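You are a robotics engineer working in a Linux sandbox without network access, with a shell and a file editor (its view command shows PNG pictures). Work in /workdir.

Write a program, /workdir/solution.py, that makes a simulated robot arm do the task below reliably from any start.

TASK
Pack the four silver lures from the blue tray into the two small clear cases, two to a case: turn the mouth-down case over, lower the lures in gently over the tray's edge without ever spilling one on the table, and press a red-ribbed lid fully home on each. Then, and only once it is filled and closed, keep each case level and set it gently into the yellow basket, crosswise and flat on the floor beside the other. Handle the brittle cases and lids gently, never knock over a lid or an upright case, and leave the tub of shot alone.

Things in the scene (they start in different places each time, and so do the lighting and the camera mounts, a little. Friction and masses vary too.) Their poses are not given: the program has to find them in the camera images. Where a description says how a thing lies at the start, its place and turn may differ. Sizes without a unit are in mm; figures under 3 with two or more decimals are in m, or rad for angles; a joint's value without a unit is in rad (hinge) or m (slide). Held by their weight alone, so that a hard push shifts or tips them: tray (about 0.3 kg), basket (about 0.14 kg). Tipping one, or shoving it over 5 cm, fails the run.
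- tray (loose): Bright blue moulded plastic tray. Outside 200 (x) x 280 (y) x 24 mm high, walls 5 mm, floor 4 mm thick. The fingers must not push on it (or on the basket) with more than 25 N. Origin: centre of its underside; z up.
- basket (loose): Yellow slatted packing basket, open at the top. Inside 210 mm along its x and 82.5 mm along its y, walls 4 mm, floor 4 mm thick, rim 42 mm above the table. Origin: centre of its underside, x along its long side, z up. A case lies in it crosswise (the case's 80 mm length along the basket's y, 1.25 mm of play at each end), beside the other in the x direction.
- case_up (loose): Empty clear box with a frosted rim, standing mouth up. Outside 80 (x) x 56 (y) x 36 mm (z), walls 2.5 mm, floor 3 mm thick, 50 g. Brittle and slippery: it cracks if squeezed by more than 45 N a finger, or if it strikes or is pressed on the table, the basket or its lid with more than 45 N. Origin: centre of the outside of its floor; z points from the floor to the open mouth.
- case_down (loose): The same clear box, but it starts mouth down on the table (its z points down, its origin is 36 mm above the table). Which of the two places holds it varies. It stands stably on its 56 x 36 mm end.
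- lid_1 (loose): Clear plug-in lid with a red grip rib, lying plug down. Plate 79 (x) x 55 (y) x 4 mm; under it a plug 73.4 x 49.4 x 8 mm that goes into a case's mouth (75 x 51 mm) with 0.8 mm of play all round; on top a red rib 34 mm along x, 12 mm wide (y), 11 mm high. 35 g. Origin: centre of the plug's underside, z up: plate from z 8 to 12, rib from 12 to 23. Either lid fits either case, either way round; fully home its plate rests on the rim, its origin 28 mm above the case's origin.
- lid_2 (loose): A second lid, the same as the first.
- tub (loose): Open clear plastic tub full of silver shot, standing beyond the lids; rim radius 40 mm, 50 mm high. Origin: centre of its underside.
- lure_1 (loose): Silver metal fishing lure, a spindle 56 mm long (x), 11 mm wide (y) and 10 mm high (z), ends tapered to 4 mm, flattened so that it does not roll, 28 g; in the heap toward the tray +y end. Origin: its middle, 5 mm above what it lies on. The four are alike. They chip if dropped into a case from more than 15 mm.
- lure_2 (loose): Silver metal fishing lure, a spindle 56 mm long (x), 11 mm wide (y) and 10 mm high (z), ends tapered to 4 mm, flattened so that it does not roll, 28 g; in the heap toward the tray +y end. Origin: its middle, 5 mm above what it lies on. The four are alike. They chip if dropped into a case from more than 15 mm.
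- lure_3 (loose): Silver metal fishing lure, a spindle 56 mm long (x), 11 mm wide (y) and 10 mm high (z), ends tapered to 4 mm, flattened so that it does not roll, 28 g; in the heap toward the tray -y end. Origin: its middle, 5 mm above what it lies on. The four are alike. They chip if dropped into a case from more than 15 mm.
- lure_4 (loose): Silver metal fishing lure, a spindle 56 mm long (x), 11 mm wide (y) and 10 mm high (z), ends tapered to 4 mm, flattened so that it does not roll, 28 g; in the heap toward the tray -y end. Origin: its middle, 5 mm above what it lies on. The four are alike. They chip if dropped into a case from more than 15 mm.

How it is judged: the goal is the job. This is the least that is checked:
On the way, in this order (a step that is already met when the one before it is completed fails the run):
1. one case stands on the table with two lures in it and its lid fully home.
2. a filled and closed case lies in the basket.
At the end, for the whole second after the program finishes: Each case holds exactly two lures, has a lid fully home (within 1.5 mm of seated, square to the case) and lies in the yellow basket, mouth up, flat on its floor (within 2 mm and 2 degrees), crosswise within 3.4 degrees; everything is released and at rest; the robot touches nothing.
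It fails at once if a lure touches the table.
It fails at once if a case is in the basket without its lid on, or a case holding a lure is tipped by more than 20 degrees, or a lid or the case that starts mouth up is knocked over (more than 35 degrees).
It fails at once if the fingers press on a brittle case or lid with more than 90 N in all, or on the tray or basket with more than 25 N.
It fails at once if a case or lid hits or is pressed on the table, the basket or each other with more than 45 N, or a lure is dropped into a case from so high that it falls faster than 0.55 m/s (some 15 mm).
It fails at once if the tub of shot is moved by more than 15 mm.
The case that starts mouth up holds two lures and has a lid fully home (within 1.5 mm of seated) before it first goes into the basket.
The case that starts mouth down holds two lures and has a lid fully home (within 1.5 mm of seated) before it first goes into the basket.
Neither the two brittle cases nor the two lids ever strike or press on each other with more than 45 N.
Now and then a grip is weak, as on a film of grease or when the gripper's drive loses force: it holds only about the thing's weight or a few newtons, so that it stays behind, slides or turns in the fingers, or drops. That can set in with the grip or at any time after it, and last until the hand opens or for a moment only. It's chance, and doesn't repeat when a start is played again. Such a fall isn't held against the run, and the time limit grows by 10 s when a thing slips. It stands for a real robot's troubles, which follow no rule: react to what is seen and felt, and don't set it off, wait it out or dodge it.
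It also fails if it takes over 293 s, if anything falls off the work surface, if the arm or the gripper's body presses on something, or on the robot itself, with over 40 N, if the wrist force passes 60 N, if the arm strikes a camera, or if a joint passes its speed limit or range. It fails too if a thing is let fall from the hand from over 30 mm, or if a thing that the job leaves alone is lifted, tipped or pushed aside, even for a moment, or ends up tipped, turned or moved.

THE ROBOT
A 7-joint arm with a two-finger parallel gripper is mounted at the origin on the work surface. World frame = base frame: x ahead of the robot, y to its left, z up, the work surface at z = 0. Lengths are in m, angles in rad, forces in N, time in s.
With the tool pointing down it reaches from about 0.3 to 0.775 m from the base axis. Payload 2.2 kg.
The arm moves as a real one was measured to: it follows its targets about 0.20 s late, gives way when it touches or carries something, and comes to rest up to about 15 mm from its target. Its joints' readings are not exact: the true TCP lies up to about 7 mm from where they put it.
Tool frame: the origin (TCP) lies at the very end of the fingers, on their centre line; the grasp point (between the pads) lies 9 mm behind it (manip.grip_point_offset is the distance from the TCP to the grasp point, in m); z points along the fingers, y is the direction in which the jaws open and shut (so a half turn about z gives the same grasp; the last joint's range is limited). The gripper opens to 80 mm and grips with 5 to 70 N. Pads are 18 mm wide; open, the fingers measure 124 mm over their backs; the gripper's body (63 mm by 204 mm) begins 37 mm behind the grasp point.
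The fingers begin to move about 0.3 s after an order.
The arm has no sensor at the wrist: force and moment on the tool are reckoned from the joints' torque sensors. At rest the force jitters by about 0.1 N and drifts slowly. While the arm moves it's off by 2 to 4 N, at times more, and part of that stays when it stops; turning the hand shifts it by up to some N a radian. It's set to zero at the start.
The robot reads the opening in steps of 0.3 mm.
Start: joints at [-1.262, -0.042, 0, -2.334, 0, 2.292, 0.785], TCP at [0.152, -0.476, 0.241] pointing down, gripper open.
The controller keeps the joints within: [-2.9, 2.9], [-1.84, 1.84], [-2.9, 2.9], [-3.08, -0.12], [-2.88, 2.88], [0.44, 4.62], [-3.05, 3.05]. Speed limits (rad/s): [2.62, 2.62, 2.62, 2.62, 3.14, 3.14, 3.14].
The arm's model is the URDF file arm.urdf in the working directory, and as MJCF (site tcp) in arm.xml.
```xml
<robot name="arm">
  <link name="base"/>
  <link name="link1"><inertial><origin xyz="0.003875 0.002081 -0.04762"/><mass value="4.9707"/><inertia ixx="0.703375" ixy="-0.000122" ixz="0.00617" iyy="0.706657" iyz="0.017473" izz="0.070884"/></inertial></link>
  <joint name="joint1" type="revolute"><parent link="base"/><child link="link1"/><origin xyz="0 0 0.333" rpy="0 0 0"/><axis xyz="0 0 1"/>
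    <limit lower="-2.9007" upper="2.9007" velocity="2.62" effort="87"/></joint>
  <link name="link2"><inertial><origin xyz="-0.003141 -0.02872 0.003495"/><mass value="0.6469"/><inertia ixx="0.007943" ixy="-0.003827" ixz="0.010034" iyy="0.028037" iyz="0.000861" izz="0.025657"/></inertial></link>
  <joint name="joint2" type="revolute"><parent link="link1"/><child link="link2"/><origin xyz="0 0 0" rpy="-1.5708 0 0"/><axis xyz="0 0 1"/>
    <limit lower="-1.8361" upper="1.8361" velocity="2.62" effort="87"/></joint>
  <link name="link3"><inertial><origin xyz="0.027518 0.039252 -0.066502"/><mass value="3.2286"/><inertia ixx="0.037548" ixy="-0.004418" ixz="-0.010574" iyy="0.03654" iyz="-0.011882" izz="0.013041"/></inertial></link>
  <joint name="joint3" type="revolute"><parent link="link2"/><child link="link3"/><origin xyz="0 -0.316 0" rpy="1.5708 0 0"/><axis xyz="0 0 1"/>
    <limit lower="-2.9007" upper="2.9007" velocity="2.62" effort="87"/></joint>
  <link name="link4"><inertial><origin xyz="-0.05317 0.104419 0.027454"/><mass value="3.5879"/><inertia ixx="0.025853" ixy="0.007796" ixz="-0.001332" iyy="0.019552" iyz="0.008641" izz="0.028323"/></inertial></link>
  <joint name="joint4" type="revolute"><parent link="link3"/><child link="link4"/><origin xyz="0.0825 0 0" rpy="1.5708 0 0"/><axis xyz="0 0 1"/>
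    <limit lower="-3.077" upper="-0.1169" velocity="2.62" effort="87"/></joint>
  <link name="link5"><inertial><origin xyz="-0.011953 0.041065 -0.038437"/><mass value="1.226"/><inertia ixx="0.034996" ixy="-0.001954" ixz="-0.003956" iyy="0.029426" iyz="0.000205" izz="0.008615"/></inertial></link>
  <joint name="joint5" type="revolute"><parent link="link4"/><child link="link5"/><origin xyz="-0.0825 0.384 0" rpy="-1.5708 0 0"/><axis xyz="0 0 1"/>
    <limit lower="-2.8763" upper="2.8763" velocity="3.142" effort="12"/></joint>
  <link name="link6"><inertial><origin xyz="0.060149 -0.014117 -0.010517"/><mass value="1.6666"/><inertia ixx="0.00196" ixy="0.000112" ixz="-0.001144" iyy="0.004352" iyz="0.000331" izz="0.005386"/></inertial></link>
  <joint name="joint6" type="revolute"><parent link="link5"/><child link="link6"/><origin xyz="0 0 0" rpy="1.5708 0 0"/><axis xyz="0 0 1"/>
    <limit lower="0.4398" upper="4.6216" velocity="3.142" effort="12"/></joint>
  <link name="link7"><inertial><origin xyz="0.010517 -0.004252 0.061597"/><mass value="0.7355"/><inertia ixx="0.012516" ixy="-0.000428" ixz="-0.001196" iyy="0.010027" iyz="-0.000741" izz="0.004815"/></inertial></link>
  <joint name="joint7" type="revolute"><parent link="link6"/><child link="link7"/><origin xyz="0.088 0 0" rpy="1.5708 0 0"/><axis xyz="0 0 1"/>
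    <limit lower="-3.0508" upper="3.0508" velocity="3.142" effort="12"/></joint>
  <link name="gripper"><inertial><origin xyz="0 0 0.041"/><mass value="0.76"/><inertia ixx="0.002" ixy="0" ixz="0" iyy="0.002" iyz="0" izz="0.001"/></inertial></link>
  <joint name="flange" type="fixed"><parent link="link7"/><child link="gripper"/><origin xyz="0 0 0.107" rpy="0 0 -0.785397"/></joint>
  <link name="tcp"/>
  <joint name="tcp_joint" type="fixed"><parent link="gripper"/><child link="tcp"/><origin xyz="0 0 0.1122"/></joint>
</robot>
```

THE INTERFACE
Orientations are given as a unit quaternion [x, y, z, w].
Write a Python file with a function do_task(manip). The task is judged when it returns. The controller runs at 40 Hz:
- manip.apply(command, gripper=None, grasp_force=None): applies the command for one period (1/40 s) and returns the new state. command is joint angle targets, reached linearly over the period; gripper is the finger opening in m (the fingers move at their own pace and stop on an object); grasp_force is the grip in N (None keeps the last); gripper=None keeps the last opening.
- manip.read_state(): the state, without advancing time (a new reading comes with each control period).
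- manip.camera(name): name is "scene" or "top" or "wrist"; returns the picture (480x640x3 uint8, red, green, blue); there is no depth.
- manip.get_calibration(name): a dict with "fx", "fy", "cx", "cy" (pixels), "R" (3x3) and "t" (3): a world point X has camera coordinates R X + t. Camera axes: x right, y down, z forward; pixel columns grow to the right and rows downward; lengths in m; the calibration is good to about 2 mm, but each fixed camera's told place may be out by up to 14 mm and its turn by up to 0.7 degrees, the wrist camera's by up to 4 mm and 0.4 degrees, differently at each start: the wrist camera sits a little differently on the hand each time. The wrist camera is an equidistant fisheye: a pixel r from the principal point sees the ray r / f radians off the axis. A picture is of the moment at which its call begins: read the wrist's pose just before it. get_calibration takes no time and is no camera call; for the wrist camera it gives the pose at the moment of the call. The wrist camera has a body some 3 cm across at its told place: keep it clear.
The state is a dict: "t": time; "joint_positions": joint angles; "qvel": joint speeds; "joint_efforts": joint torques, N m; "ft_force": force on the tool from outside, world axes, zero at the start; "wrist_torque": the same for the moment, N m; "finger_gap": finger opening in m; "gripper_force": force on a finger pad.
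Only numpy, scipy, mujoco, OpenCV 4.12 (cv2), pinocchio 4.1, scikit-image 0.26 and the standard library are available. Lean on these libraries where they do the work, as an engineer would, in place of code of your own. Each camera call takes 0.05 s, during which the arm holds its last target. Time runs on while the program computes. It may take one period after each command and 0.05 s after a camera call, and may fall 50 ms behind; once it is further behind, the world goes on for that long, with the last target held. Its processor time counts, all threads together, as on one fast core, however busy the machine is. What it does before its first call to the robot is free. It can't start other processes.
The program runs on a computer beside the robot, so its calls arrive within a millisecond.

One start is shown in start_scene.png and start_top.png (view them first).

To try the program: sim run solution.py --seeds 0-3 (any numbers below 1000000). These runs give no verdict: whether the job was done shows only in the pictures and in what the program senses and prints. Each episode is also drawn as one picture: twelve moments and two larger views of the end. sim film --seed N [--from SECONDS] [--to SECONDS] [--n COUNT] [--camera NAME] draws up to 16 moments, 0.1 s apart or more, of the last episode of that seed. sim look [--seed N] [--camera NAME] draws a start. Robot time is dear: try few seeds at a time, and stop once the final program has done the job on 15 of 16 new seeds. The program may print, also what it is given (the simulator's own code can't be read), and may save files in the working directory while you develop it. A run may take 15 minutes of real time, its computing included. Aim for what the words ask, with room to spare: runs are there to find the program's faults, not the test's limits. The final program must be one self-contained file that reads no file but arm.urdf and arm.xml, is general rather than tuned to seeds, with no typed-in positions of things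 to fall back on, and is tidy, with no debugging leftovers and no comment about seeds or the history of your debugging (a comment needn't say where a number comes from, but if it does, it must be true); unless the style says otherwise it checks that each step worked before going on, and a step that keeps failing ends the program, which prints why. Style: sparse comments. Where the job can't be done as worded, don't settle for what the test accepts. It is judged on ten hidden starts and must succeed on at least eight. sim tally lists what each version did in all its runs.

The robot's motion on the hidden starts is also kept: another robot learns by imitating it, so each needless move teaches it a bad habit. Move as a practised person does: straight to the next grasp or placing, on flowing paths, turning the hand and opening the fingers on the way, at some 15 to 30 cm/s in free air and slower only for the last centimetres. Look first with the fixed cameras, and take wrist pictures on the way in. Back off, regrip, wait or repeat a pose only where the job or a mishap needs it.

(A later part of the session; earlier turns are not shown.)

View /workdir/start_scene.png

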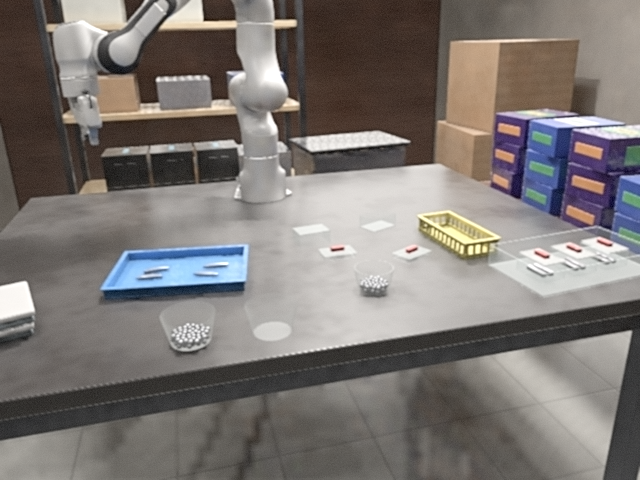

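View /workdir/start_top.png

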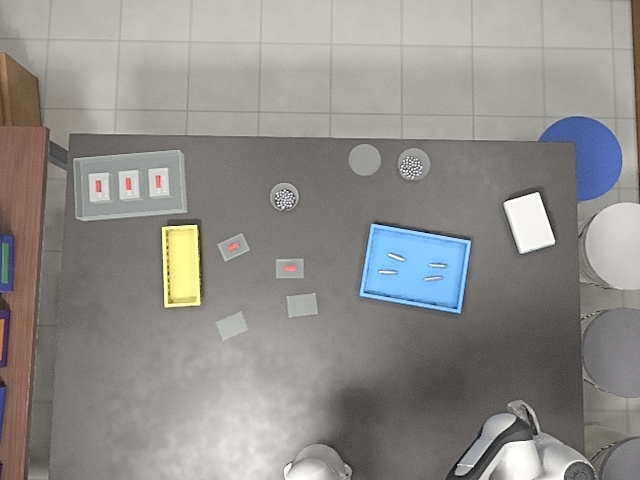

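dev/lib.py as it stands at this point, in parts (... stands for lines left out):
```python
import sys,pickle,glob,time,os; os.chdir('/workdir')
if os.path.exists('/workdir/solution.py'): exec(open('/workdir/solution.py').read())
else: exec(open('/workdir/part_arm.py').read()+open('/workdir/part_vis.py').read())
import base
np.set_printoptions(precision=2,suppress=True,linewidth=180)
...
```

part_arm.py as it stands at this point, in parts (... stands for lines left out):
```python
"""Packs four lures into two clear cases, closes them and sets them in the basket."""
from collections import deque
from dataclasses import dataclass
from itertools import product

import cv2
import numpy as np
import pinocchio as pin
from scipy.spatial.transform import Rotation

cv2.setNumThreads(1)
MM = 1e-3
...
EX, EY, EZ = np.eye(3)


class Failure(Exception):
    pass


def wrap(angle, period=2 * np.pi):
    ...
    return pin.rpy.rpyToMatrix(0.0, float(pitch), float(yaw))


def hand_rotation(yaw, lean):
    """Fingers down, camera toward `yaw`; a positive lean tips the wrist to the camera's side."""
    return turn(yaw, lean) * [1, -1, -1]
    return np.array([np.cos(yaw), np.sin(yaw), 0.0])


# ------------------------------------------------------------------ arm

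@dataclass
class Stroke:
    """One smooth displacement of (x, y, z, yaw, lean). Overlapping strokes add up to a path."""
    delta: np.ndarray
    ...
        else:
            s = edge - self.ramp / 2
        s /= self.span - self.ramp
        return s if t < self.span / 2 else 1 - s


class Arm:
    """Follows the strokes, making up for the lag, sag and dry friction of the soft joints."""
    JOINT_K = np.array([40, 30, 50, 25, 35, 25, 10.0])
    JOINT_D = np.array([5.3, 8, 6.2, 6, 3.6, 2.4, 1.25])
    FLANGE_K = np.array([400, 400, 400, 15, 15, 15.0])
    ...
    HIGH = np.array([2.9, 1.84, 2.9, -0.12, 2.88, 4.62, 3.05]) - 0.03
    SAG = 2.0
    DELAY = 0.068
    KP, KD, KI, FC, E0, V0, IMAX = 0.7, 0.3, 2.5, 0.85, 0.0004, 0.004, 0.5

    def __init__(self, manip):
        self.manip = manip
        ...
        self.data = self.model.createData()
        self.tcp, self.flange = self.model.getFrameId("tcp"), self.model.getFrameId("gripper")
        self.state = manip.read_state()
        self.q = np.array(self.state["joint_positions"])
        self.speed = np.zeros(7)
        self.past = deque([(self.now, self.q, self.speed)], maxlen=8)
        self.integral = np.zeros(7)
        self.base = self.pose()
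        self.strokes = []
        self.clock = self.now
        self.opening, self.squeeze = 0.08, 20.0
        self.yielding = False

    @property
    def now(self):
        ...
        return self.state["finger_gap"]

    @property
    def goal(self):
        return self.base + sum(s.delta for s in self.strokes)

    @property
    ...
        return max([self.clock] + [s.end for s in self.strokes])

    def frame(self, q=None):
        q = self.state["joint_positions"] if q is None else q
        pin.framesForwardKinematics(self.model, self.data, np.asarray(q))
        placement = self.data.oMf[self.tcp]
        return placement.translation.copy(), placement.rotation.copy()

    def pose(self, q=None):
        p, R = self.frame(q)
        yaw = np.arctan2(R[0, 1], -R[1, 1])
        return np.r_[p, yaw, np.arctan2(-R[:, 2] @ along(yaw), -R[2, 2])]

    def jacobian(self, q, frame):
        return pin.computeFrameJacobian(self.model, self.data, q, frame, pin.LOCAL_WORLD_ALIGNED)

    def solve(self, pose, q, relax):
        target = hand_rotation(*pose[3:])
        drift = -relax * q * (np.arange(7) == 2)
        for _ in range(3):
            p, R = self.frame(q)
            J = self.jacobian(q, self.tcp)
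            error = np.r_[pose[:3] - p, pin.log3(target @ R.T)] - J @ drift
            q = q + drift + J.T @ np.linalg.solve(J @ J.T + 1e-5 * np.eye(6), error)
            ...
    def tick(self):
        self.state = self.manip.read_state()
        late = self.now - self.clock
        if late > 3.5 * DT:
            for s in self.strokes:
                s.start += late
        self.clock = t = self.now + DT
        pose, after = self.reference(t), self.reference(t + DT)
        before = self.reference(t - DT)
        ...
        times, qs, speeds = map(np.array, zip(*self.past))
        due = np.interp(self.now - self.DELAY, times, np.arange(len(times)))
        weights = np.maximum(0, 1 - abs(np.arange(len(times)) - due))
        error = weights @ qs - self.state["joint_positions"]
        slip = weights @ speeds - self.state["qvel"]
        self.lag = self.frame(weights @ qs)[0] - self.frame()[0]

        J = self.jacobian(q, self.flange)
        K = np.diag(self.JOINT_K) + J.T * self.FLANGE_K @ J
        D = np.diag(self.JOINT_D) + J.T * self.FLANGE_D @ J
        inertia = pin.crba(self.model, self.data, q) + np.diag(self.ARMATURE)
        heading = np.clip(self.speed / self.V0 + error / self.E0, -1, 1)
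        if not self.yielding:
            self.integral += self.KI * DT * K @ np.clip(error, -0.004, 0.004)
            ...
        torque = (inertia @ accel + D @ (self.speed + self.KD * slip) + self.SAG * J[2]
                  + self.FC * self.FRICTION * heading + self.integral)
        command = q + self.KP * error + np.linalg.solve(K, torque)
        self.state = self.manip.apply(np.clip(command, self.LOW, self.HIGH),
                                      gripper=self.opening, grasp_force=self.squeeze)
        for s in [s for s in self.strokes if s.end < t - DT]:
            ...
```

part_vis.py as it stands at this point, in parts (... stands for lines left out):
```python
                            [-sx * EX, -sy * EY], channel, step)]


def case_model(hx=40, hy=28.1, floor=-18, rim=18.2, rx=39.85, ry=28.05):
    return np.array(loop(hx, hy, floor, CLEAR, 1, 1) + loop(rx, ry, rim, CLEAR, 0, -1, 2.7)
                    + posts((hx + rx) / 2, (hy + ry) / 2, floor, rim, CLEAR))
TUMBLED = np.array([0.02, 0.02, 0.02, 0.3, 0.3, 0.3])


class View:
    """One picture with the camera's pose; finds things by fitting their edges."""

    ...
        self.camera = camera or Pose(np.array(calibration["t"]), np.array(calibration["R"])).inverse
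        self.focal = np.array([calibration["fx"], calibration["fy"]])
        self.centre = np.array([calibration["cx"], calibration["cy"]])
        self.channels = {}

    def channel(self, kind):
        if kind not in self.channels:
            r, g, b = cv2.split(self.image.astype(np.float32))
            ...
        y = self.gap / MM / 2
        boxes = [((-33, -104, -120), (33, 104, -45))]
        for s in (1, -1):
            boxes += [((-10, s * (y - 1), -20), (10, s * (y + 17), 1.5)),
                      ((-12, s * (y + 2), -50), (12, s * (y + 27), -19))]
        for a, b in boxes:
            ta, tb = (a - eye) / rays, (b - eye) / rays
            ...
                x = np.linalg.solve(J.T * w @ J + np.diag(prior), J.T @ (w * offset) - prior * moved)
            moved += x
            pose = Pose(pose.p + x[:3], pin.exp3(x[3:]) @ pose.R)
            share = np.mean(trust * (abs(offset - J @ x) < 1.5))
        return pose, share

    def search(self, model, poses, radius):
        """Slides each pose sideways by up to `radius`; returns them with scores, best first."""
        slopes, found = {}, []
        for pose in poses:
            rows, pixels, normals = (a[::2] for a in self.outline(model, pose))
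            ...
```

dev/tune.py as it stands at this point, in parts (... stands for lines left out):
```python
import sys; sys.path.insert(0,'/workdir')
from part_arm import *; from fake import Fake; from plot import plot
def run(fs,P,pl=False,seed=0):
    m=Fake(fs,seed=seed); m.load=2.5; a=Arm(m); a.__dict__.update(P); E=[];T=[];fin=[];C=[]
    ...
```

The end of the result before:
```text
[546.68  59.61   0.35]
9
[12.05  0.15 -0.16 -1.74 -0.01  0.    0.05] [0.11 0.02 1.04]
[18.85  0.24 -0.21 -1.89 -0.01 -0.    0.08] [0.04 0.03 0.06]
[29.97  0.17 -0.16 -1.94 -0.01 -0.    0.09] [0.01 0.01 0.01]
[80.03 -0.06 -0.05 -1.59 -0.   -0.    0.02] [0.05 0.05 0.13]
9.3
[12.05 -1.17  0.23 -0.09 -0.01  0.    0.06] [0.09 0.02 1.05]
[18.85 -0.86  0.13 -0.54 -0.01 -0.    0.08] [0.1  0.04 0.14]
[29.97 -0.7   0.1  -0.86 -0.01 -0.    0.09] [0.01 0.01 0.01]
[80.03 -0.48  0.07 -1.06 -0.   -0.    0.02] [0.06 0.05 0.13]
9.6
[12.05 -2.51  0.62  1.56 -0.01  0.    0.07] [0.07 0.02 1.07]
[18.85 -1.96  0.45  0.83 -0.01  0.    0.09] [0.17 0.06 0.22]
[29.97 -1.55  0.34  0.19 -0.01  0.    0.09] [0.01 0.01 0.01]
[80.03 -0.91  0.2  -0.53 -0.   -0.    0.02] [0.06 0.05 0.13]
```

```bash
cd /workdir; python3 - <<'E'
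a=open('part_arm.py').read(); v=open('part_vis.py').read()
def rep(s,x,y):
    assert x in s,x
    return s.replace(x,y)
a=rep(a,'''class Failure(Exception):
    pass
''','''class Mishap(Exception):
    """A step went wrong and may be tried again."""


class Failure(Exception):
    """The job cannot go on."""
''')
a=rep(a,'''        return s if t < self.span / 2 else 1 - s
''','''        return s if t < self.span / 2 else 1 - s

    def time_to(self, share):
        times = np.linspace(0, self.span, 41)
        return np.interp(share, [self.share(self.start + t) for t in times], times)
''')
a=rep(a,'''    KP, KD, KI, FC, E0, V0, IMAX = 0.7, 0.3, 2.5, 0.85, 0.0004, 0.004, 0.5
''','')
a=rep(a,'''        self.q = np.array(self.state["joint_positions"])
''','''        self.offset, self.servo_offset = np.zeros(7), np.zeros(7)
        self.q = self.joints
''')
a=rep(a,'''        self.yielding = False
''','''        self.lag = np.zeros(3)
''')
a=rep(a,'''    @property
    def goal(self):''','''    @property
    def joints(self):
        return self.state["joint_positions"] + self.offset

    @property
    def goal(self):''')
a=rep(a,'''        q = self.state["joint_positions"] if q is None else q
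        pin.framesForwardKinematics(self.model, self.data, np.asarray(q))
        placement = self.data.oMf[self.tcp]
        return placement.translation.copy(), placement.rotation.copy()

    def pose(self, q=None):
        p, R = self.frame(q)
        yaw = np.arctan2(R[0, 1], -R[1, 1])
        return np.r_[p, yaw, np.arctan2(-R[:, 2] @ along(yaw), -R[2, 2])]
''','''        pin.framesForwardKinematics(self.model, self.data, self.joints if q is None else q)
        placement = self.data.oMf[self.tcp]
        return Pose(placement.translation.copy(), placement.rotation.copy())
''')
a=rep(a,"self.base = self.pose()","self.base = hand_goal(self.frame())")
a=rep(a,'''            p, R = self.frame(q)
            J = self.jacobian(q, self.tcp)
            error = np.r_[pose[:3] - p, pin.log3(target @ R.T)] - J @ drift''','''            hand, J = self.frame(q), self.jacobian(q, self.tcp)
            error = np.r_[target.p - hand.p, pin.log3(target.R @ hand.R.T)] - J @ drift''')
a=rep(a,"target = hand_rotation(*pose[3:])","target = hand_pose(pose)")
i=v.index('@dataclass\nclass Pose'); j=v.index('def edge(')
pose=v[i:j]; v=v[:i]+v[j:]
i=a.index('def hand_rotation'); j=a.index('def along')
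a=a[:i]+a[j:]
a=rep(a,'# ------------------------------------------------------------------ arm',pose+'''def hand_pose(goal):
    """(x, y, z, yaw, lean): the camera faces `yaw`; a positive lean tips the wrist to its side."""
    return Pose(goal[:3], turn(goal[3], goal[4]) * [1, -1, -1])


def hand_goal(pose):
    yaw = np.arctan2(pose.R[0, 1], -pose.R[1, 1])
    return np.r_[pose.p, yaw, np.arctan2(-pose.R[:, 2] @ along(yaw), -pose.R[2, 2])]


# ------------------------------------------------------------------ arm''')
a=rep(a,'''        error = weights @ qs - self.state["joint_positions"]
''','''        self.servo_offset += np.clip(0.15 * (self.offset - self.servo_offset), -0.001, 0.001)
        actual = self.state["joint_positions"] + self.servo_offset
        error = weights @ qs - actual
''')
a=rep(a,"self.frame(weights @ qs)[0] - self.frame()[0]","self.frame(weights @ qs).p - self.frame(actual).p")
i=a.index("        heading = np.clip"); j=a.index("        self.state = self.manip.apply")
a=a[:i]+'''        heading = np.clip(self.speed / 0.004 + error / 0.0004, -1, 1)
        self.integral += DT * (2.0 * K @ np.clip(error, -0.003, 0.003)
                               + 0.3 * self.FRICTION * np.clip(error / 0.0003, -1, 1))
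        self.integral = np.clip(self.integral, -0.5, 0.5)
        torque = (inertia @ accel + D @ (self.speed + 0.3 * slip) + self.SAG * J[2]
                  + 0.85 * self.FRICTION * heading + self.integral)
        command = q - self.servo_offset + 0.7 * error + np.linalg.solve(K, torque)
'''+a[j:]
a=rep(a,"from scipy.spatial.transform import Rotation\n","")
a=rep(a,'''        if late > 3.5 * DT:
            for s in self.strokes:
                s.start += late
''','''        if late > 3.5 * DT:
            for s in self.strokes:
                s.start += late
''')
# vision
i=v.index('def case_model'); j=v.index('class View')
v=v[:i]+'''def finger_edges(gap):
    rows, y = [], gap / MM / 2
    for s in (1, -1):
        rows += edge((8.6, s * (y + 1), -3.55), (8.6, s * (y + 10), -3.55), [EZ], GREY, 0.7)
        rows += edge((8.6, s * (y + 9.05), -3.55), (8.6, s * (y + 9.05), -21), [s * EY], GREY, 1.2)
    return np.array(rows)


def raised(model, z):
    return model + z * (np.arange(model.shape[1]) == 2)


# Outlines as they appear in the pictures. A case's origin is the middle of its box.
CASE = np.array(loop(40, 28.1, -18, CLEAR, 1, 1) + loop(39.85, 28.05, 18.2, CLEAR, 0, -1, 2.7)
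                + posts(39.9, 28.1, -18, 18, CLEAR))
LID = np.array(loop(39.6, 27.65, 12, CLEAR, 1, 0, 3) + loop(16.5, 5.55, 22, RED, 1, -1, 2)
               + loop(16.5, 5.55, 13.3, RED, 1, 1, 2))
BASKET = np.array(loop(112.65, 49.3, 42, YELLOW, 1, 0, 6) + loop(105.1, 41, 42, GREY, -1, 0, 6))
TRAY = np.array(loop(104.7, 144.8, 24, BLUE, 1, 0, 8))
LID_HOME = 10 * MM
CLOSED = np.r_[CASE, raised(LID, LID_HOME)]

# How far a fit may stray from its guess: x, y, z and the turns about them.
UPRIGHT = np.array([0.02, 0.02, 0.002, 1e-4, 1e-4, 0.3])
TUMBLED = np.array([0.02, 0.02, 0.02, 0.3, 0.3, 0.3])
GRIPPED = np.array([0.005, 0.002, 0.001, 0.003, 0.01, 0.02])
SLIPPED = np.array([0.02, 0.002, 0.02, 0.01, 0.3, 0.02])


'''+v[j:]
v=rep(v,'''    def channel(self, kind):''','''    def from_hand(self):
        view = copy(self)
        view.camera, view.hand = self.hand.inverse @ self.camera, Pose(np.zeros(3), np.eye(3))
        return view

    def channel(self, kind):''')
a=rep(a,"from dataclasses","from copy import copy\nfrom dataclasses")
v=rep(v,'''            share = np.mean(''','''            self.covariance = 4 * np.linalg.inv(J.T * w @ J + np.diag(prior))
            share = np.mean(''')
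v=rep(v,"slopes, found = {}, []","slopes, found = self.slopes, []")
v=rep(v,"self.channels = {}","self.channels, self.slopes, self.covariance = {}, {}, None")
v=rep(v,"((-10, s * (y - 1), -20), (10, s * (y + 17), 1.5))","((-10, s * (y - 0.3), -23), (10, s * (y + 16), -2))")
v=rep(v,"((-12, s * (y + 2), -50), (12, s * (y + 27), -19))","((-12, s * (y + 2), -50), (12, s * (y + 27), -22))")
open('part_arm.py','w').write(a); open('part_vis.py','w').write(v)
E
cat > part_task.py <<'E'


# ------------------------------------------------------------------ things on the table

@dataclass(eq=False)
class Thing:
    name: str
    pose: Pose
    low: tuple
    high: tuple
    model: np.ndarray = None
    seen: bool = False
    lost: bool = False
    lures: int = 0

    def points(self, n=2):
        return np.array(list(product(*np.linspace(self.low, self.high, n).T))) * MM


def make(name, x, y, yaw):
    z, low, high, model = {
        "tray": (0, (-105, -145, 0), (105, 145, 24), TRAY),
        "basket": (0, (-113, -50, 0), (113, 50, 42), BASKET),
        "case": (18, (-40, -28, -18), (40, 28, 18), CASE),
        "lid": (0, (-40, -28, 0), (40, 28, 23), LID),
        "lure": (9, (-28, -6, -5), (28, 6, 5), None)}[name]
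    return Thing(name, Pose(np.array([x, y, z * MM]), turn(yaw)), low, high, model)


def blobs(mask, grid):
    """Each blob's x, y, heading of its long axis, length and width."""
    cell = float(grid[0, 1, 0] - grid[0, 0, 0])
    found = []
    for contour in cv2.findContours(mask.astype(np.uint8), cv2.RETR_EXTERNAL, cv2.CHAIN_APPROX_NONE)[0]:
        m = cv2.moments(contour)
        if m["m00"] < 8:
            continue
        _, (w, h), angle = cv2.minAreaRect(contour)
        yaw = np.radians(angle + 90 * (h > w))
        if max(w, h) > 2.5 * min(w, h):
            yaw = np.arctan2(2 * m["mu11"], m["mu20"] - m["mu02"]) / 2
        axes = turn(yaw)[:2, :2]
        spots = contour[:, 0] @ axes
        centre = grid[0, 0, :2] + cell * axes @ (spots.max(0) + spots.min(0)) / 2
        found.append((*centre, yaw, *(cell * (np.ptp(spots, axis=0) + 1))))
    return found


def covers(thing, grid, margin):
    local = (thing.pose.inverse @ grid)[..., :2]
    return np.all(abs(local) < np.array(thing.high[:2]) * MM + margin, axis=-1)


def lures_on_tray(view, tray, centre, half, resolution):
    picture, grid = view.plan(centre, half, 9 * MM, resolution)
    r, _, b = cv2.split(picture)
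    blue, floor = (b - r) / (b + r + 1), covers(tray, grid, -0.012)
    if not floor.any():
        return []
    mask = floor & (blue < 0.62 * np.median(blue[floor]))
    return [make("lure", *blob[:3]) for blob in blobs(mask, grid)
            if 0.04 < blob[3] < 0.066 and 0.005 < blob[4] < 0.018]


def survey(top):
    """Finds everything in the top camera's picture."""
    def expect(things, count, name):
        if len(things) != count:
            raise Failure(f"saw {len(things)} of {name} in the top picture instead of {count}")
        return things

    def in_reach(blob):
        return np.hypot(*blob[:2]) < 0.82

    picture, grid = top.plan((0.55, 0), (0.37, 0.7), 0.022, 2 * MM)
    r, g, b = cv2.split(picture)
    tray, = expect([make("tray", x, y, yaw + np.pi / 2) for x, y, yaw, length, width in blobs(b - r > 40, grid)
                    if abs(length - 0.29) < 0.03 and abs(width - 0.21) < 0.03], 1, "the tray")
    basket, = expect([make("basket", x, y, yaw) for x, y, yaw, length, width in blobs(g - b > 35, grid)
                      if abs(length - 0.23) < 0.03 and abs(width - 0.1) < 0.03], 1, "the basket")
    lids = expect([make("lid", *blob[:3]) for blob in blobs(r - g > 35, grid)
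                   if in_reach(blob) and 0.024 < blob[3] < 0.046 and blob[4] < 0.025], 2, "the lids")
    free = np.ones(g.shape, bool)
    for thing in (tray, basket, *lids):
        thing.pose = top.find(thing.model, [thing.pose], 0.01)[0]
        thing.pose.p[2] = 0
        free &= ~covers(thing, grid, 0.008)
    tint = cv2.GaussianBlur(g - r, (0, 0), 1.5)
    clear = free & (tint > np.median(tint[free]) + 4)
    clear = cv2.morphologyEx(clear.astype(np.uint8), cv2.MORPH_OPEN, np.ones((3, 3))) > 0
    shapes = sorted((abs(blob[3] - 0.083) + abs(blob[4] - 0.059), blob) for blob in blobs(clear, grid)
                    if in_reach(blob))
    cases = expect([make("case", *blob[:3]) for misfit, blob in shapes[:2] if misfit < 0.022], 2, "the cases")
    for case in cases:
        free &= ~covers(case, grid, 0.012)
    speckled = cv2.blur(abs(g - cv2.blur(g, (5, 5))), (9, 9)) > 14
    clutter = [Thing("clutter", Pose(np.array([x, y, 0]), turn(yaw)),
                     (-length / MM / 2, -width / MM / 2, 0), (length / MM / 2, width / MM / 2, 55))
               for x, y, yaw, length, width in
               blobs(free & (clear | (cv2.dilate((free & speckled).astype(np.uint8), np.ones((9, 9))) > 0)), grid)
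               if width > 0.04 and length < 0.12]
    lures = expect(lures_on_tray(top, tray, tray.pose.p[:2], 0.18, MM), 4, "the lures")
    return tray, basket, lids, cases, lures, clutter


def mouth_down(scene, lids, cases):
    """The case whose floor shows higher from the side; the lids' ribs line the two cameras up."""
    def shifts(points, plane, reach):
        offsets = np.stack(np.meshgrid(*[np.arange(-reach, reach + 1)] * 2), axis=-1).reshape(-1, 2)
        return offsets, scene.sample(plane, scene.project(points) + offsets[:, None]).mean(axis=1)

    ribs = np.concatenate([lid.pose @ (np.linspace((-14, 0, 19), (14, 0, 19), 5) * MM) for lid in lids])
    offsets, redness = shifts(ribs, scene.channel(RED), 20)
    scene.centre = scene.centre + offsets[np.argmax(redness)]
    plate = np.array(loop(40, 28, 0, CLEAR, 1, 0, 6))

    def contrast(case, z):
        rows, pixels, normals = scene.outline(raised(plate, z), case.pose)
        return max(np.mean(np.tanh(scene.steps(rows, pixels + shift, normals, 0) / 8))
                   for shift in product(range(-2, 3), repeat=2))

    return max(cases, key=lambda case: contrast(case, 18 * MM) - contrast(case, -18 * MM))


# ------------------------------------------------------------------ wrist camera

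class Eye:
    """The wrist camera. Its mount is measured on the finger pads; the joints' zero errors
    are estimated from the height and tilt at which things that stand on the table appear."""

    def __init__(self, manip, arm):
        self.manip, self.arm = manip, arm
        self.calibration = manip.get_calibration("wrist")
        told = Pose(np.array(self.calibration["t"]), np.array(self.calibration["R"])).inverse
        self.mount = arm.frame().inverse @ told
        self.covariance = np.diag(np.radians([0.01, 0.2, 0.2, 0.2, 0.9, 0.9, 0.01, 0.2, 0.2, 0.2]) ** 2)
        for _ in range(3):
            view = self.picture().from_hand()
            fingers, share = view.find(finger_edges(arm.gap), [view.hand], 0.008,
                                       np.array([0.005, 0.005, 0.005, 0.002, 0.002, 0.005]))
            if share > 0.6:
                self.mount = fingers.inverse @ self.mount
                return
        raise Failure("the wrist camera does not show the finger pads")

    def picture(self):
        self.arm.state = self.manip.read_state()
        hand = self.arm.frame()
        return View(self.manip.camera("wrist"), self.calibration, hand @ self.mount, hand, self.arm.gap)

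    def learn(self, view, model, pose, height):
        """One Kalman update from a thing that stands level at `height`; returns its pose."""
        free, share = view.refine(model, pose, TUMBLED, (4, 3, 2))
        tilt = pin.log3(free.R @ pose.R.T)[:2]
        J = self.arm.jacobian(self.arm.joints, self.arm.tcp)
        spin = np.c_[J[3:], view.hand.R]
        shift = np.c_[J[:3], np.zeros((3, 3))] + np.cross(spin.T, free.p - view.hand.p).T
        H = np.r_[shift[2:], spin[:2]]
        miss = np.r_[height - free.p[2], -tilt]
        S = H @ self.covariance @ H.T + view.covariance[2:5, 2:5] + np.diag([0.0006, 0.003, 0.003]) ** 2
        if share < 0.7 or miss @ np.linalg.solve(S, miss) > 25:
            return pose
        gain = self.covariance @ H.T @ np.linalg.inv(S)
        x = gain @ miss
        self.covariance -= gain @ H @ self.covariance
        self.arm.offset = self.arm.offset + x[:7]
        self.mount = Pose(np.zeros(3), pin.exp3(x[7:])) @ self.mount
        view.hand = self.arm.frame()
        view.camera = view.hand @ self.mount
        level = turn((spin @ x)[2]) @ pose.R
        return view.refine(model, Pose(np.r_[(free.p + shift @ x)[:2], height], level), UPRIGHT, (3, 2))[0]


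# ------------------------------------------------------------------ the job

def hand_points(gap, camera):
    """Points on the underside of the fingers, the gripper's body and the camera (tool frame)."""
    y = gap / MM / 2
    fingers = product((-9, 9), (-y - 16, -y, y, y + 16), (0, -20))
    body = product((-32, 0, 32), np.linspace(-102, 102, 11), (-46, -80))
    ball = camera + 0.02 * np.r_[np.eye(3), -np.eye(3), [[0.7, 0, 0.7]]]
    return np.r_[np.array([*fingers, *body]) * MM, ball]


class Job:
    CELL = 0.004
    TRIES = 5

    def __init__(self, manip):
        self.arm = Arm(manip)
        self.grasp_offset = manip.grip_point_offset
        top, scene = (View(manip.camera(n), manip.get_calibration(n)) for n in ("top", "scene"))
        self.eye = Eye(manip, self.arm)
        self.tray, self.basket, self.lids, self.cases, self.lures, self.clutter = survey(top)
        mouth_down(scene, self.lids, self.cases).pose.R *= [-1, 1, -1]
        self.held = self.hold = None
        self.width = 0.0
        self.facing = self.basket.pose.yaw + np.pi / 2
        self.facing = self.heading(self.facing, self.basket.pose.p, 0.0)

    @property
    def things(self):
        return [self.tray, self.basket, *self.lids, *self.cases, *self.lures, *self.clutter]

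    # ---- moving

    def heading(self, yaw, place, loyalty=0.5):
        """Of the two hand yaws along `yaw`, the one that suits the last joint and the rest of the job."""
        easy = np.arctan2(place[1], place[0]) + np.pi / 4
        aim = easy + loyalty * (self.facing - easy)
        return aim + wrap(yaw - aim, np.pi)

    def heights(self, without=(), margin=0.012):
        """A function giving the height of whatever lies under or near each point."""
        chart = np.zeros((500, 500), np.float32)
        corners = [t.pose @ t.points() for t in self.things if t not in without and t is not self.held]
        for c in sorted(corners, key=lambda c: c[:, 2].max()):
            hull = cv2.convexHull(np.rint(c[:, 1::-1] / self.CELL + 250).astype(np.int32))
            cv2.fillConvexPoly(chart, hull, float(c[:, 2].max()))
            cv2.polylines(chart, [hull], True, float(c[:, 2].max()), round(2 * margin / self.CELL))
        return lambda p: chart[tuple(np.moveaxis(
            np.clip(np.rint(p[..., :2] / self.CELL + 250).astype(int), 0, 499), -1, 0))]

    def until(self, time):
        while self.arm.clock < time:
            self.tick()

    def tick(self):
        self.arm.tick()
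        if self.held and self.arm.gap < self.width:
            thing, self.held = self.held, None
            thing.pose = Pose(np.r_[self.arm.frame().p[:2], 0.0], (self.arm.frame() @ self.hold).R)
            thing.lost = True
            raise Mishap(f"the {thing.name} slipped out of the fingers")

    def travel(self, goal, margin=0.014):
        """Plans an arc to `goal` over whatever is in the way; returns its sideways stroke."""
        arm, start = self.arm, self.arm.goal
        across = arm.add((goal - start) * [1, 1, 0, 1, 1])
        reach = np.linalg.norm(across.delta * [1, 1, 0, 0.1, 0.1])
        shares = np.linspace(0, 1, 24).clip(*np.array([0, 1]) + [1, -1] * np.minimum(MM / (reach + 1e-9), [0.5]))
        points = hand_points(max(arm.gap, arm.opening), self.eye.mount.p)
        if self.held:
            points = np.r_[points, self.hold @ self.held.points(4)]
        swept = np.array([hand_pose(start + s * across.delta) @ points for s in shares])
        need = start[2] + margin + (self.heights()(swept) - swept[..., 2]).max(axis=1)
        top = max(need.max(), start[2], goal[2] + min(0.012, reach / 8))
        rise, fall = top - start[2] + 1e-6, top - goal[2] + 1e-6
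        times = across.time_to(shares)
        up = arm.add([0, 0, rise], speed=0.2, ramp=0.3)
        across.start += max(0, np.max(up.time_to((need - margin / 2 - start[2]) / rise) - times))
        down = arm.add([0, 0, -fall], speed=0.2, span=min(fall / 0.05 + 0.3, across.span))
        allowed = (top - need + margin / 2) / fall
        earliest = np.where(allowed < 1, times - down.time_to(allowed), -np.inf).max()
        down.start = max(across.start + earliest, across.end + 0.2 - down.span, arm.clock)
        return across

    def align(self, goal):
        self.arm.add((goal - self.arm.goal) * [1, 1, 0, 1, 1], speed=0.08, spin=0.8, ramp=0.25)

    def descend(self, goal, speed=0.12):
        """Lines up with `goal` while sinking to it, done lining up well before the end."""
        self.align(goal)
        lined_up = self.arm.end
        down = self.arm.add([0, 0, goal[2] - self.arm.goal[2]], speed=speed, ramp=0.35)
        down.start = max(down.start, lined_up + 0.25 - down.span)

    def lower(self, goal, gate, tolerance=0.001, beyond=0.003):
        """Sinks toward `goal`, slowly below height `gate` above it, until blocked.
        Returns how far above `goal` the hand came to rest."""
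        arm = self.arm
        self.descend(goal + np.r_[0, 0, gate, 0, 0], speed=0.09)
        self.until(arm.end - 0.15)
        patience = arm.clock + 1.0
        while np.linalg.norm(arm.lag[:2]) > tolerance and arm.clock < patience:
            self.tick()
        quick = max(0.0, gate - 0.014)
        slow = arm.add([0, 0, quick - gate - beyond], speed=0.022, ramp=0.2)
        if quick:
            arm.add([0, 0, -quick], start=slow.start + 0.25, span=0.45)
        while arm.clock < arm.end + 0.1 and (arm.strokes or arm.lag[2] < -0.001):
            self.tick()
            sinking = arm.jacobian(arm.joints, arm.tcp)[2] @ arm.state["qvel"]
            if arm.lag[2] < -0.002 and sinking > -0.006:
                arm.halt()
                break
            if not arm.strokes:
                break
        return arm.frame().p[2] - goal[2]

    def back_off(self, height):
        self.arm.halt(coast=0.25)
        self.until(self.arm.add([0, 0, height], speed=0.15).end - 0.1)

    # ---- gripping

    def grasp(self, thing, width, force):
        arm = self.arm
        self.until(arm.end - 0.17)
        for _ in range(2):
            opening = arm.opening
            arm.grip(0.0, force)
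            deadline = arm.clock + 1.1
            while arm.clock < deadline and arm.state["gripper_force"] < 0.7 * force:
                self.tick()
            if abs(arm.gap - width) > 0.003:
                arm.grip(opening)
                self.until(arm.clock + 0.6)
                raise Mishap(f"the fingers missed the {thing.name}")
            if arm.state["gripper_force"] >= 0.7 * force:
                break
            arm.grip(opening)
            self.until(arm.clock + 0.55)
        else:
            raise Mishap(f"the grip on the {thing.name} stays weak")
        self.held, self.width = thing, 0.3 * width if width < 0.02 else 0.8 * width
        self.hold = arm.frame().inverse @ thing.pose
        self.hold.p[1] = 0.0
        self.hold.R = turn(-wrap(self.hold.yaw, np.pi)) @ self.hold.R

    def release(self, opening):
        arm, thing = self.arm, self.held
        thing.pose = arm.frame() @ self.hold
        self.held = None
        arm.halt()
        arm.add([0, 0, max(0.0, arm.frame().p[2] - arm.goal[2])])
        free = min(opening - 0.0008, arm.gap + 0.004)
        arm.grip(opening)
        deadline = arm.clock + 0.7
        self.until(arm.clock + 0.35)
        while arm.gap < free and arm.clock < deadline:
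            self.tick()

    def carrying(self, target):
        """The hand goal that puts the held thing at `target`, either way round."""
        goals = [hand_goal(Pose(target.p, turn(a) @ target.R) @ self.hold.inverse) for a in (0, np.pi)]
        goal = min(goals, key=lambda g: abs(wrap(g[3] - self.heading(g[3], g[:3]))))
        goal[3] = self.heading(goal[3], goal[:3])
        goal[:3] += target.p - hand_pose(goal) @ self.hold.p
        return goal

    # ---- looking

    def spot(self, view, thing, radius=0.02, learn=True, enough=0.6):
        """Updates the pose of a thing that stands on the table; says whether it was seen."""
        height = -(thing.points() @ thing.pose.R.T)[:, 2].min()
        guess = Pose(np.r_[thing.pose.p[:2], height], thing.pose.R)
        turns = (0,) if thing.seen else (0, -0.06, 0.06)
        pose, share = view.find(thing.model, [Pose(guess.p, turn(a) @ guess.R) for a in turns], radius,
                                UPRIGHT * [1, 1, 3, 1, 1, 1])
        note("spot", thing.name, share, pose, guess, view, thing.model)
        if share < enough:
            return False
        if learn:
            pose = self.eye.learn(view, thing.model, pose, height)
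        if not thing.seen:
            for other in self.things:
                if not other.seen:
                    other.pose = Pose(other.pose.p + (pose.p - guess.p) * [1, 1, 0], other.pose.R)
        thing.pose, thing.seen = pose, True
        return True

    def need(self, thing, view=None, **options):
        if not self.spot(view or self.eye.picture(), thing, **options):
            thing.lost = True
            raise Mishap(f"the {thing.name} is not where it was")

    def check_hold(self, view):
        """Measures how the held thing sits in the fingers; says whether it has moved in them."""
        view, model = view.from_hand(), self.held.model
        pose, share = view.refine(model, self.hold, GRIPPED, (4, 3, 2))
        note("hold", self.held.name, share, pose, self.hold, view, model)
        if share < 0.8:
            pivot = Pose(-self.grasp_offset * EZ, np.eye(3))
            guesses = [Pose(pivot.p + z * EZ, turn(0, pitch)) @ pivot.inverse @ self.hold
                       for z in (0, 0.004, 0.008, 0.014) for pitch in np.radians(range(-96, 97, 6))]
            slid, slid_share = view.find(model, guesses, 0.012, SLIPPED, tries=5)
            note("slid", self.held.name, slid_share, slid, self.hold, view, model)
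            if slid_share > max(0.55, share + 0.1):
                self.hold = slid
                return True
        if share > 0.5:
            self.hold = pose
        return False

    def hover_over(self, place):
        self.arm.halt(coast=0.25)
        self.travel(np.r_[place[:2], 0.14, self.heading(self.arm.goal[3], place), 0])
        self.until(self.arm.end + 0.05)
        return self.eye.picture()

    def recover(self, thing):
        """Looks for a case, a lid or the basket that is no longer where it was put."""
        view = self.hover_over(thing.pose.p)
        if thing.name == "lid":
            rests = [(0, 0), (0, 0.032)]
        elif thing.name == "case" and thing.model is CASE and not thing.lures:
            rests = [(0, 0.018), (np.pi, 0.018), (np.pi / 2, 0.04), (-np.pi / 2, 0.04)]
        else:
            rests = [(0, -thing.low[2] * MM)]
        twins = [t for t in self.things if t.name == thing.name and t is not thing]
        guesses = [Pose(np.r_[thing.pose.p[:2] + shift, z], turn(thing.pose.yaw + a, pitch))
                   for pitch, z in rests for a in np.radians(range(-88, 89, 8))
                   for shift in product((-0.045, 0, 0.045), repeat=2)]
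        found = [pose for _, pose in view.search(thing.model, guesses, 0.03)
                 if all(np.linalg.norm((pose.p - t.pose.p)[:2]) > 0.04 for t in twins)]
        found = [Pose(f.p, f.R @ flip) for f in found[:8]
                 for flip in ([np.eye(3), turn(0, np.pi)] if len(rests) == 4 else [np.eye(3)])]
        spread = UPRIGHT if len(rests) == 4 else TUMBLED
        pose, share = max((view.refine(thing.model, f, spread, (9, 6, 4, 3, 2)) for f in found),
                          key=lambda f: f[1], default=(None, 0))
        note("recover", thing.name, share, pose, thing.pose, view, thing.model)
        if share < 0.55:
            raise Mishap(f"cannot find the {thing.name}")
        thing.pose, thing.lost = pose, False

    # ---- turning the case over

    def plan_quarter(self, case):
        """Chooses the grasp for a quarter turn and the nearest clear place to end it.
        Returns the hand goal for the grasp and the case's pose after the turn."""
        heights = self.heights([case])
        points = hand_points(0.07, self.eye.mount.p)
        standing = abs(case.pose.R[2, 2]) < 0.5
        yaw = self.heading(case.pose.yaw, case.pose.p)
        senses = [np.sign(case.pose.R[:, 2] @ along(yaw))] if standing else [1, -1]
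        steps = np.arange(-0.2, 0.21, 0.02)
        spots = case.pose.p * [1, 1, 0] + np.array(list(product(steps, steps, [0.0])))
        spots = spots[(abs(np.hypot(*spots.T[:2]) - 0.53) < 0.13) & (spots[:, 0] > 0.38)]
        footprint = np.array(list(product(np.linspace(-0.055, 0.055, 7), np.linspace(-0.05, 0.05, 6), [0])))
        spots = spots[heights(spots[:, None] + footprint @ turn(yaw).T).max(axis=1) == 0]

        def grip(sense, lean, upright):
            """Hand goal relative to the table under the case's middle."""
            u, z = (0.003, 0.062) if upright else (0.022, 0.021)
            tool = hand_pose(np.r_[0, 0, 0, yaw, lean]).R
            return np.r_[sense * u * along(yaw) + z * EZ + self.grasp_offset * tool[:, 2], yaw, lean]

        def room(goal, places):
            swept = places[:, None] + hand_pose(goal) @ points
            return np.minimum((swept[..., 2] - heights(swept))[:, 16:].min(axis=1), 0.015)

        plans = []
        for sense, size in product(senses, (45, 55, 63) if standing else (27, 35, 45)):
            lean = sense * np.radians(size)
            first = grip(sense, lean, standing)
            last = grip(-sense, lean - sense * np.pi / 2, not standing)
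            rooms = np.minimum(room(first, case.pose.p[None] * [1, 1, 0]), room(last, spots))
            if not standing:
                rooms = np.minimum(rooms, room(grip(sense, sense * np.radians(55), True), spots))
            cost = (np.linalg.norm((spots - case.pose.p)[:, :2], axis=1) - 30 * rooms + abs(size - 45) / 2000
                    + 0.4 * np.linalg.norm(spots - self.tray.pose.p, axis=1))
            for i in np.argsort(cost)[:1]:
                rotation = turn(yaw, -sense * np.pi / 2) @ turn(-yaw)
                plans.append((cost[i], rooms[i], first, spots[i] + (0.018 if standing else 0.04) * EZ, rotation))
        if not plans or min(plans, key=lambda p: p[0])[1] < 0.002:
            raise Failure("no room to turn the case over")
        _, rooms, first, place, rotation = min(plans, key=lambda p: p[0])
        note("plan", rooms, first, place, case.pose.p)
        first[:2] += case.pose.p[:2]
        return case.pose.inverse @ hand_pose(first), case.pose.inverse @ Pose(place, rotation @ case.pose.R)

    def quarter_turn(self, case):
        arm = self.arm
        grip, after = self.plan_quarter(case)

        def grasp_goal():
            goal = hand_goal(case.pose @ grip)
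            goal[3] = self.heading(goal[3], goal[:3])
            return goal

        arm.grip(0.07)
        if np.linalg.norm(arm.goal[:3] - grasp_goal()[:3]) < 0.03:
            swing = arm.add(grasp_goal() - arm.goal)
            self.until(swing.end - 0.6)
            self.need(case, radius=0.008, learn=False)
            arm.add(grasp_goal() - arm.goal, ramp=0.25)
        else:
            across = self.travel(grasp_goal() + np.r_[0, 0, 0.045, 0, 0])
            if not self.tray.seen:
                self.until(across.start + 0.5 * across.span)
                self.spot(self.eye.picture(), self.tray, radius=0.04)
                arm.add((grasp_goal() - arm.goal) * [1, 1, 0, 1, 1], span=0.8)
            self.until(across.end - 0.2)
            self.need(case, radius=0.03)
            self.descend(grasp_goal())
        target = case.pose @ after
        self.grasp(case, 0.056, 20)

        clearance = np.r_[0, 0, 0.018, 0, 0]
        self.until(self.travel(self.carrying(target) + clearance, margin=0.012).end - 0.15)
        if self.check_hold(self.eye.picture()):
            target = self.nearest_rest(target)
            self.until(self.travel(self.carrying(target) + clearance).end)
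        excess = self.lower(self.carrying(target), 0.006, beyond=0.008)
        note("set", excess)
        self.release(0.07)
        case.pose = Pose(np.r_[case.pose.p[:2], target.p[2]], target.R)
        if abs(excess) > 0.003:
            case.lost = True
            raise Mishap("the case did not come down flat")

    def nearest_rest(self, target):
        """The face on which a case that turned in the fingers can be set down with the least lean."""
        yaw = self.arm.goal[3]
        rests = []
        for quarters in range(4):
            R = turn(yaw, quarters * np.pi / 2) @ turn(-yaw) @ target.R
            lean = hand_goal(Pose(target.p, R) @ self.hold.inverse)[4]
            rests.append((abs(lean) - 0.3 * (quarters == 0), R))
        R = min(rests, key=lambda r: r[0])[1]
        return Pose(np.r_[target.p[:2], 0.018 if abs(R[2, 2]) > 0.5 else 0.04], R)

    # ---- lures

    def add_lure(self, case):
        arm = self.arm
        lure = min(self.lures, key=lambda t: np.linalg.norm(t.pose.p - case.pose.p))

        def grasp_goal():
            return np.r_[lure.pose.p - 0.002 * EZ, self.heading(lure.pose.yaw, lure.pose.p), 0]

        across = self.travel(grasp_goal() + np.r_[0, 0, 0.036, 0, 0])
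        self.until(across.start + 0.15)
        arm.grip(0.021)
        self.until(across.end - 0.15)
        view = self.eye.picture()
        self.spot(view, self.tray, radius=0.01)
        near = lures_on_tray(view, self.tray, lure.pose.p[:2], 0.05, 0.6 * MM)
        note("lure", [(t.pose.p - lure.pose.p) / MM for t in near])
        if not near:
            lure.lost = True
            raise Mishap("the lure is not where it was")
        lure.pose = min(near, key=lambda t: np.linalg.norm(t.pose.p - lure.pose.p)).pose
        lure.seen = True
        self.descend(grasp_goal())
        self.grasp(lure, 0.011, 15)

        # The fingers flare, so they fit 24 mm into the mouth; the second lure rests on the first.
        def release_goal():
            yaw = self.heading(case.pose.yaw, case.pose.p)
            offset = (0.005, 0.0005, -0.006) if case.lures == 0 else (-0.005, -0.002, -0.003)
            return np.r_[case.pose.p + turn(yaw) @ offset, yaw, 0]

        self.until(self.travel(release_goal() + np.r_[0, 0, 0.045, 0, 0]).end - 0.3)
        self.need(case)
        excess = self.lower(release_goal(), 0.008, beyond=0.0)
        note("in", excess, arm.gap)
        if excess > 0.004:
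            raise Mishap("the lure would not go down into the case")
        self.release(arm.gap + 0.0025)
        self.lures.remove(lure)
        case.lures += 1

    # ---- lids

    def close(self, case):
        arm = self.arm
        lid = self.held or min(self.lids, key=lambda t: np.linalg.norm(t.pose.p - case.pose.p))

        def grasp_goal():
            yaw = self.heading(lid.pose.yaw, lid.pose.p)
            return np.r_[lid.pose @ (0.0138 * EZ), yaw, np.arcsin(lid.pose.R[:, 2] @ along(yaw))]

        def home():
            return self.carrying(Pose(case.pose.p + LID_HOME * EZ, case.pose.R))

        if not self.held:
            across = self.travel(grasp_goal() + np.r_[0, 0, 0.042, 0, 0])
            self.until(across.start + 0.15)
            arm.grip(0.026)
            self.until(across.end - 0.15)
            self.need(lid)
            self.descend(grasp_goal())
            self.grasp(lid, 0.012, 20)
        self.until(self.travel(home() + np.r_[0, 0, 0.03, 0, 0]).end - 0.15)
        view = self.eye.picture()
        self.check_hold(view)
        self.need(case, view, radius=0.008, learn=False, enough=0.5)
        excess = self.lower(home(), 0.0115, tolerance=0.0004, beyond=0.004)
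        note("lid", excess, arm.lag / MM)
        if excess > 0.002:
            raise Mishap("the lid did not go into the mouth")
        self.until(arm.add([0, 0, -0.004]).end)
        self.release(0.022)
        self.lids.remove(lid)
        case.model, case.high = CLOSED, (40, 28, 33)

    # ---- basket

    def pack(self, case, slot):
        arm = self.arm

        def grasp_goal():
            return np.r_[case.pose.p - 0.002 * EZ, self.heading(case.pose.yaw, case.pose.p), 0]

        def seat():
            basket = self.basket.pose
            outward = basket.R[:, 0] * np.sign(basket.R[:, 0] @ basket.p)
            return self.carrying(Pose(basket.p + slot * outward + 0.022 * EZ, turn(basket.yaw + np.pi / 2)))

        if not self.held:
            if np.linalg.norm((arm.goal - grasp_goal())[:2]) < 0.01:
                arm.grip(0.068)
                self.until(arm.add([0, 0, 0.012], span=0.7).end - 0.1)
            else:
                across = self.travel(grasp_goal() + np.r_[0, 0, 0.05, 0, 0])
                self.until(across.start + 0.1)
                arm.grip(0.068)
                self.until(across.end - 0.15)
            self.need(case, radius=0.008, learn=False)
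            self.descend(grasp_goal())
            self.grasp(case, 0.056, 25)
        self.until(self.travel(seat() + np.r_[0, 0, 0.055, 0, 0]).end - 0.25)
        view = self.eye.picture()
        self.check_hold(view)
        self.need(self.basket, view, radius=0.025, enough=0.45)
        excess = self.lower(seat(), 0.042, tolerance=0.0006, beyond=0.005)
        note("basket", excess, arm.lag / MM)
        if excess > 0.003:
            raise Mishap("the case did not reach the basket's floor")
        self.release(0.063)

    # ---- sequence

    def attempt(self, step, *arguments):
        for _ in range(self.TRIES):
            try:
                for thing in self.things:
                    if thing.lost:
                        self.recover(thing)
                return step(*arguments)
            except Mishap as mishap:
                print(f"{self.arm.now:.1f} s: {mishap}")
                reason = mishap
                self.arm.halt(coast=0.25)
        raise Failure(f"{reason} ({self.TRIES} tries)")

    def turn_over(self):
        for _ in range(4):
            case = min(self.cases, key=lambda t: t.pose.R[2, 2])
            if case.pose.R[2, 2] > 0.9:
                return
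            self.quarter_turn(case)

    def run(self):
        self.attempt(self.turn_over)
        self.cases.sort(key=lambda t: np.linalg.norm(t.pose.p - self.tray.pose.p))
        for case in self.cases:
            while case.lures < 2:
                self.attempt(self.add_lure, case)
        for case in self.cases:
            self.attempt(self.close, case)
        for case, slot in zip(self.cases[::-1], (0.038, -0.047)):
            self.attempt(self.pack, case, slot)
        self.until(self.arm.add([0, 0, 0.09], speed=0.2).end)
        self.eye.picture()


def note(*a):
    pass


def do_task(manip):
    try:
        Job(manip).run()
    except Failure as failure:
        print(f"Stopped: {failure}")
E
cat part_arm.py part_vis.py part_task.py > solution.py; rm part_*.py
cat > dev/t4.py <<'E'
from lib import *
ims=[]
for f in sorted(glob.glob('data/s_*')):
    d=pickle.load(open(f,'rb')); t=time.time(); top=View(d['top'],d['top_cal']); sc=View(d['scene'],d['scene_cal'])
    tray,bk,lids,cases,lures,cl=survey(top); dn=mouth_down(sc,lids,cases); dn.pose.R*=[-1,1,-1]; print(time.time()-t,[(c.pose.p[:2],np.round(c.high)) for c in cl])
    a=draw(top,[(t.model,t.pose) for t in (tray,bk,*lids,*cases)],(120,130,500,370),1)
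    b=draw(sc,[(np.array(loop(40,28,-18,CLEAR,1,0,12)),t.pose) for t in cases],(270,180,460,300),2)
    ims.append(np.hstack([a,b]))
sheet(ims,2)
E
python3 dev/t4.py; sed -i 's/^from part_arm import \*;/from solution import *;/; s/^for P in .*/for P in ({},):/' dev/tune.py; python3 dev/tune.py
```

```text
0.5162694454193115 [(array([0.79, 0.15]), array([45., 42., 55.])), (array([ 0.88, -0.1 ]), array([39., 30., 55.])), (array([ 0.85, -0.24]), array([50., 42., 55.]))]
0.22669506072998047 [(array([0.76, 0.11]), array([46., 43., 55.])), (array([ 0.87, -0.26]), array([46., 44., 55.])), (array([ 0.2 , -0.52]), array([24., 21., 55.])), (array([ 0.2 , -0.57]), array([27., 23., 55.]))]
0.18396234512329102 [(array([0.79, 0.07]), array([44., 42., 55.])), (array([ 0.86, -0.27]), array([46., 44., 55.]))]
0.20418334007263184 [(array([0.78, 0.06]), array([46., 41., 55.])), (array([ 0.86, -0.26]), array([46., 45., 55.]))]
0.17432928085327148 [(array([0.79, 0.02]), array([51., 45., 55.])), (array([ 0.87, -0.12]), array([39., 37., 55.])), (array([ 0.85, -0.26]), array([47., 45., 55.]))]
0.16772842407226562 [(array([0.78, 0.03]), array([43., 42., 55.])), (array([ 0.86, -0.27]), array([46., 43., 55.]))]
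0.17612314224243164 [(array([0.77, 0.04]), array([44., 42., 55.])), (array([ 0.85, -0.26]), array([45., 44., 55.]))]
0.17184662818908691 [(array([0.76, 0.11]), array([44., 42., 55.])), (array([ 0.86, -0.26]), array([43., 42., 55.])), (array([ 0.2 , -0.56]), array([51., 25., 55.]))]
0.16526031494140625 [(array([0.78, 0.12]), array([44., 42., 55.])), (array([ 0.86, -0.27]), array([45., 45., 55.]))]
0.19333219528198242 [(array([0.78, 0.12]), array([44., 39., 55.])), (array([ 0.85, -0.25]), array([45., 43., 55.]))]
0.20348048210144043 [(array([0.73, 0.08]), array([47., 42., 55.])), (array([ 0.87, -0.26]), array([45., 43., 55.]))]
0.18563079833984375 [(array([0.77, 0.13]), array([44., 42., 55.])), (array([ 0.84, -0.26]), array([45., 44., 55.]))]
{} [1.99 0.22 0.22 0.27 0.31 1.17] [1.78 0.21 0.58 0.35 0.29 1.08] [2.66 0.59 0.66 0.48 0.4  0.99]
```

View /workdir/pics/m0.png

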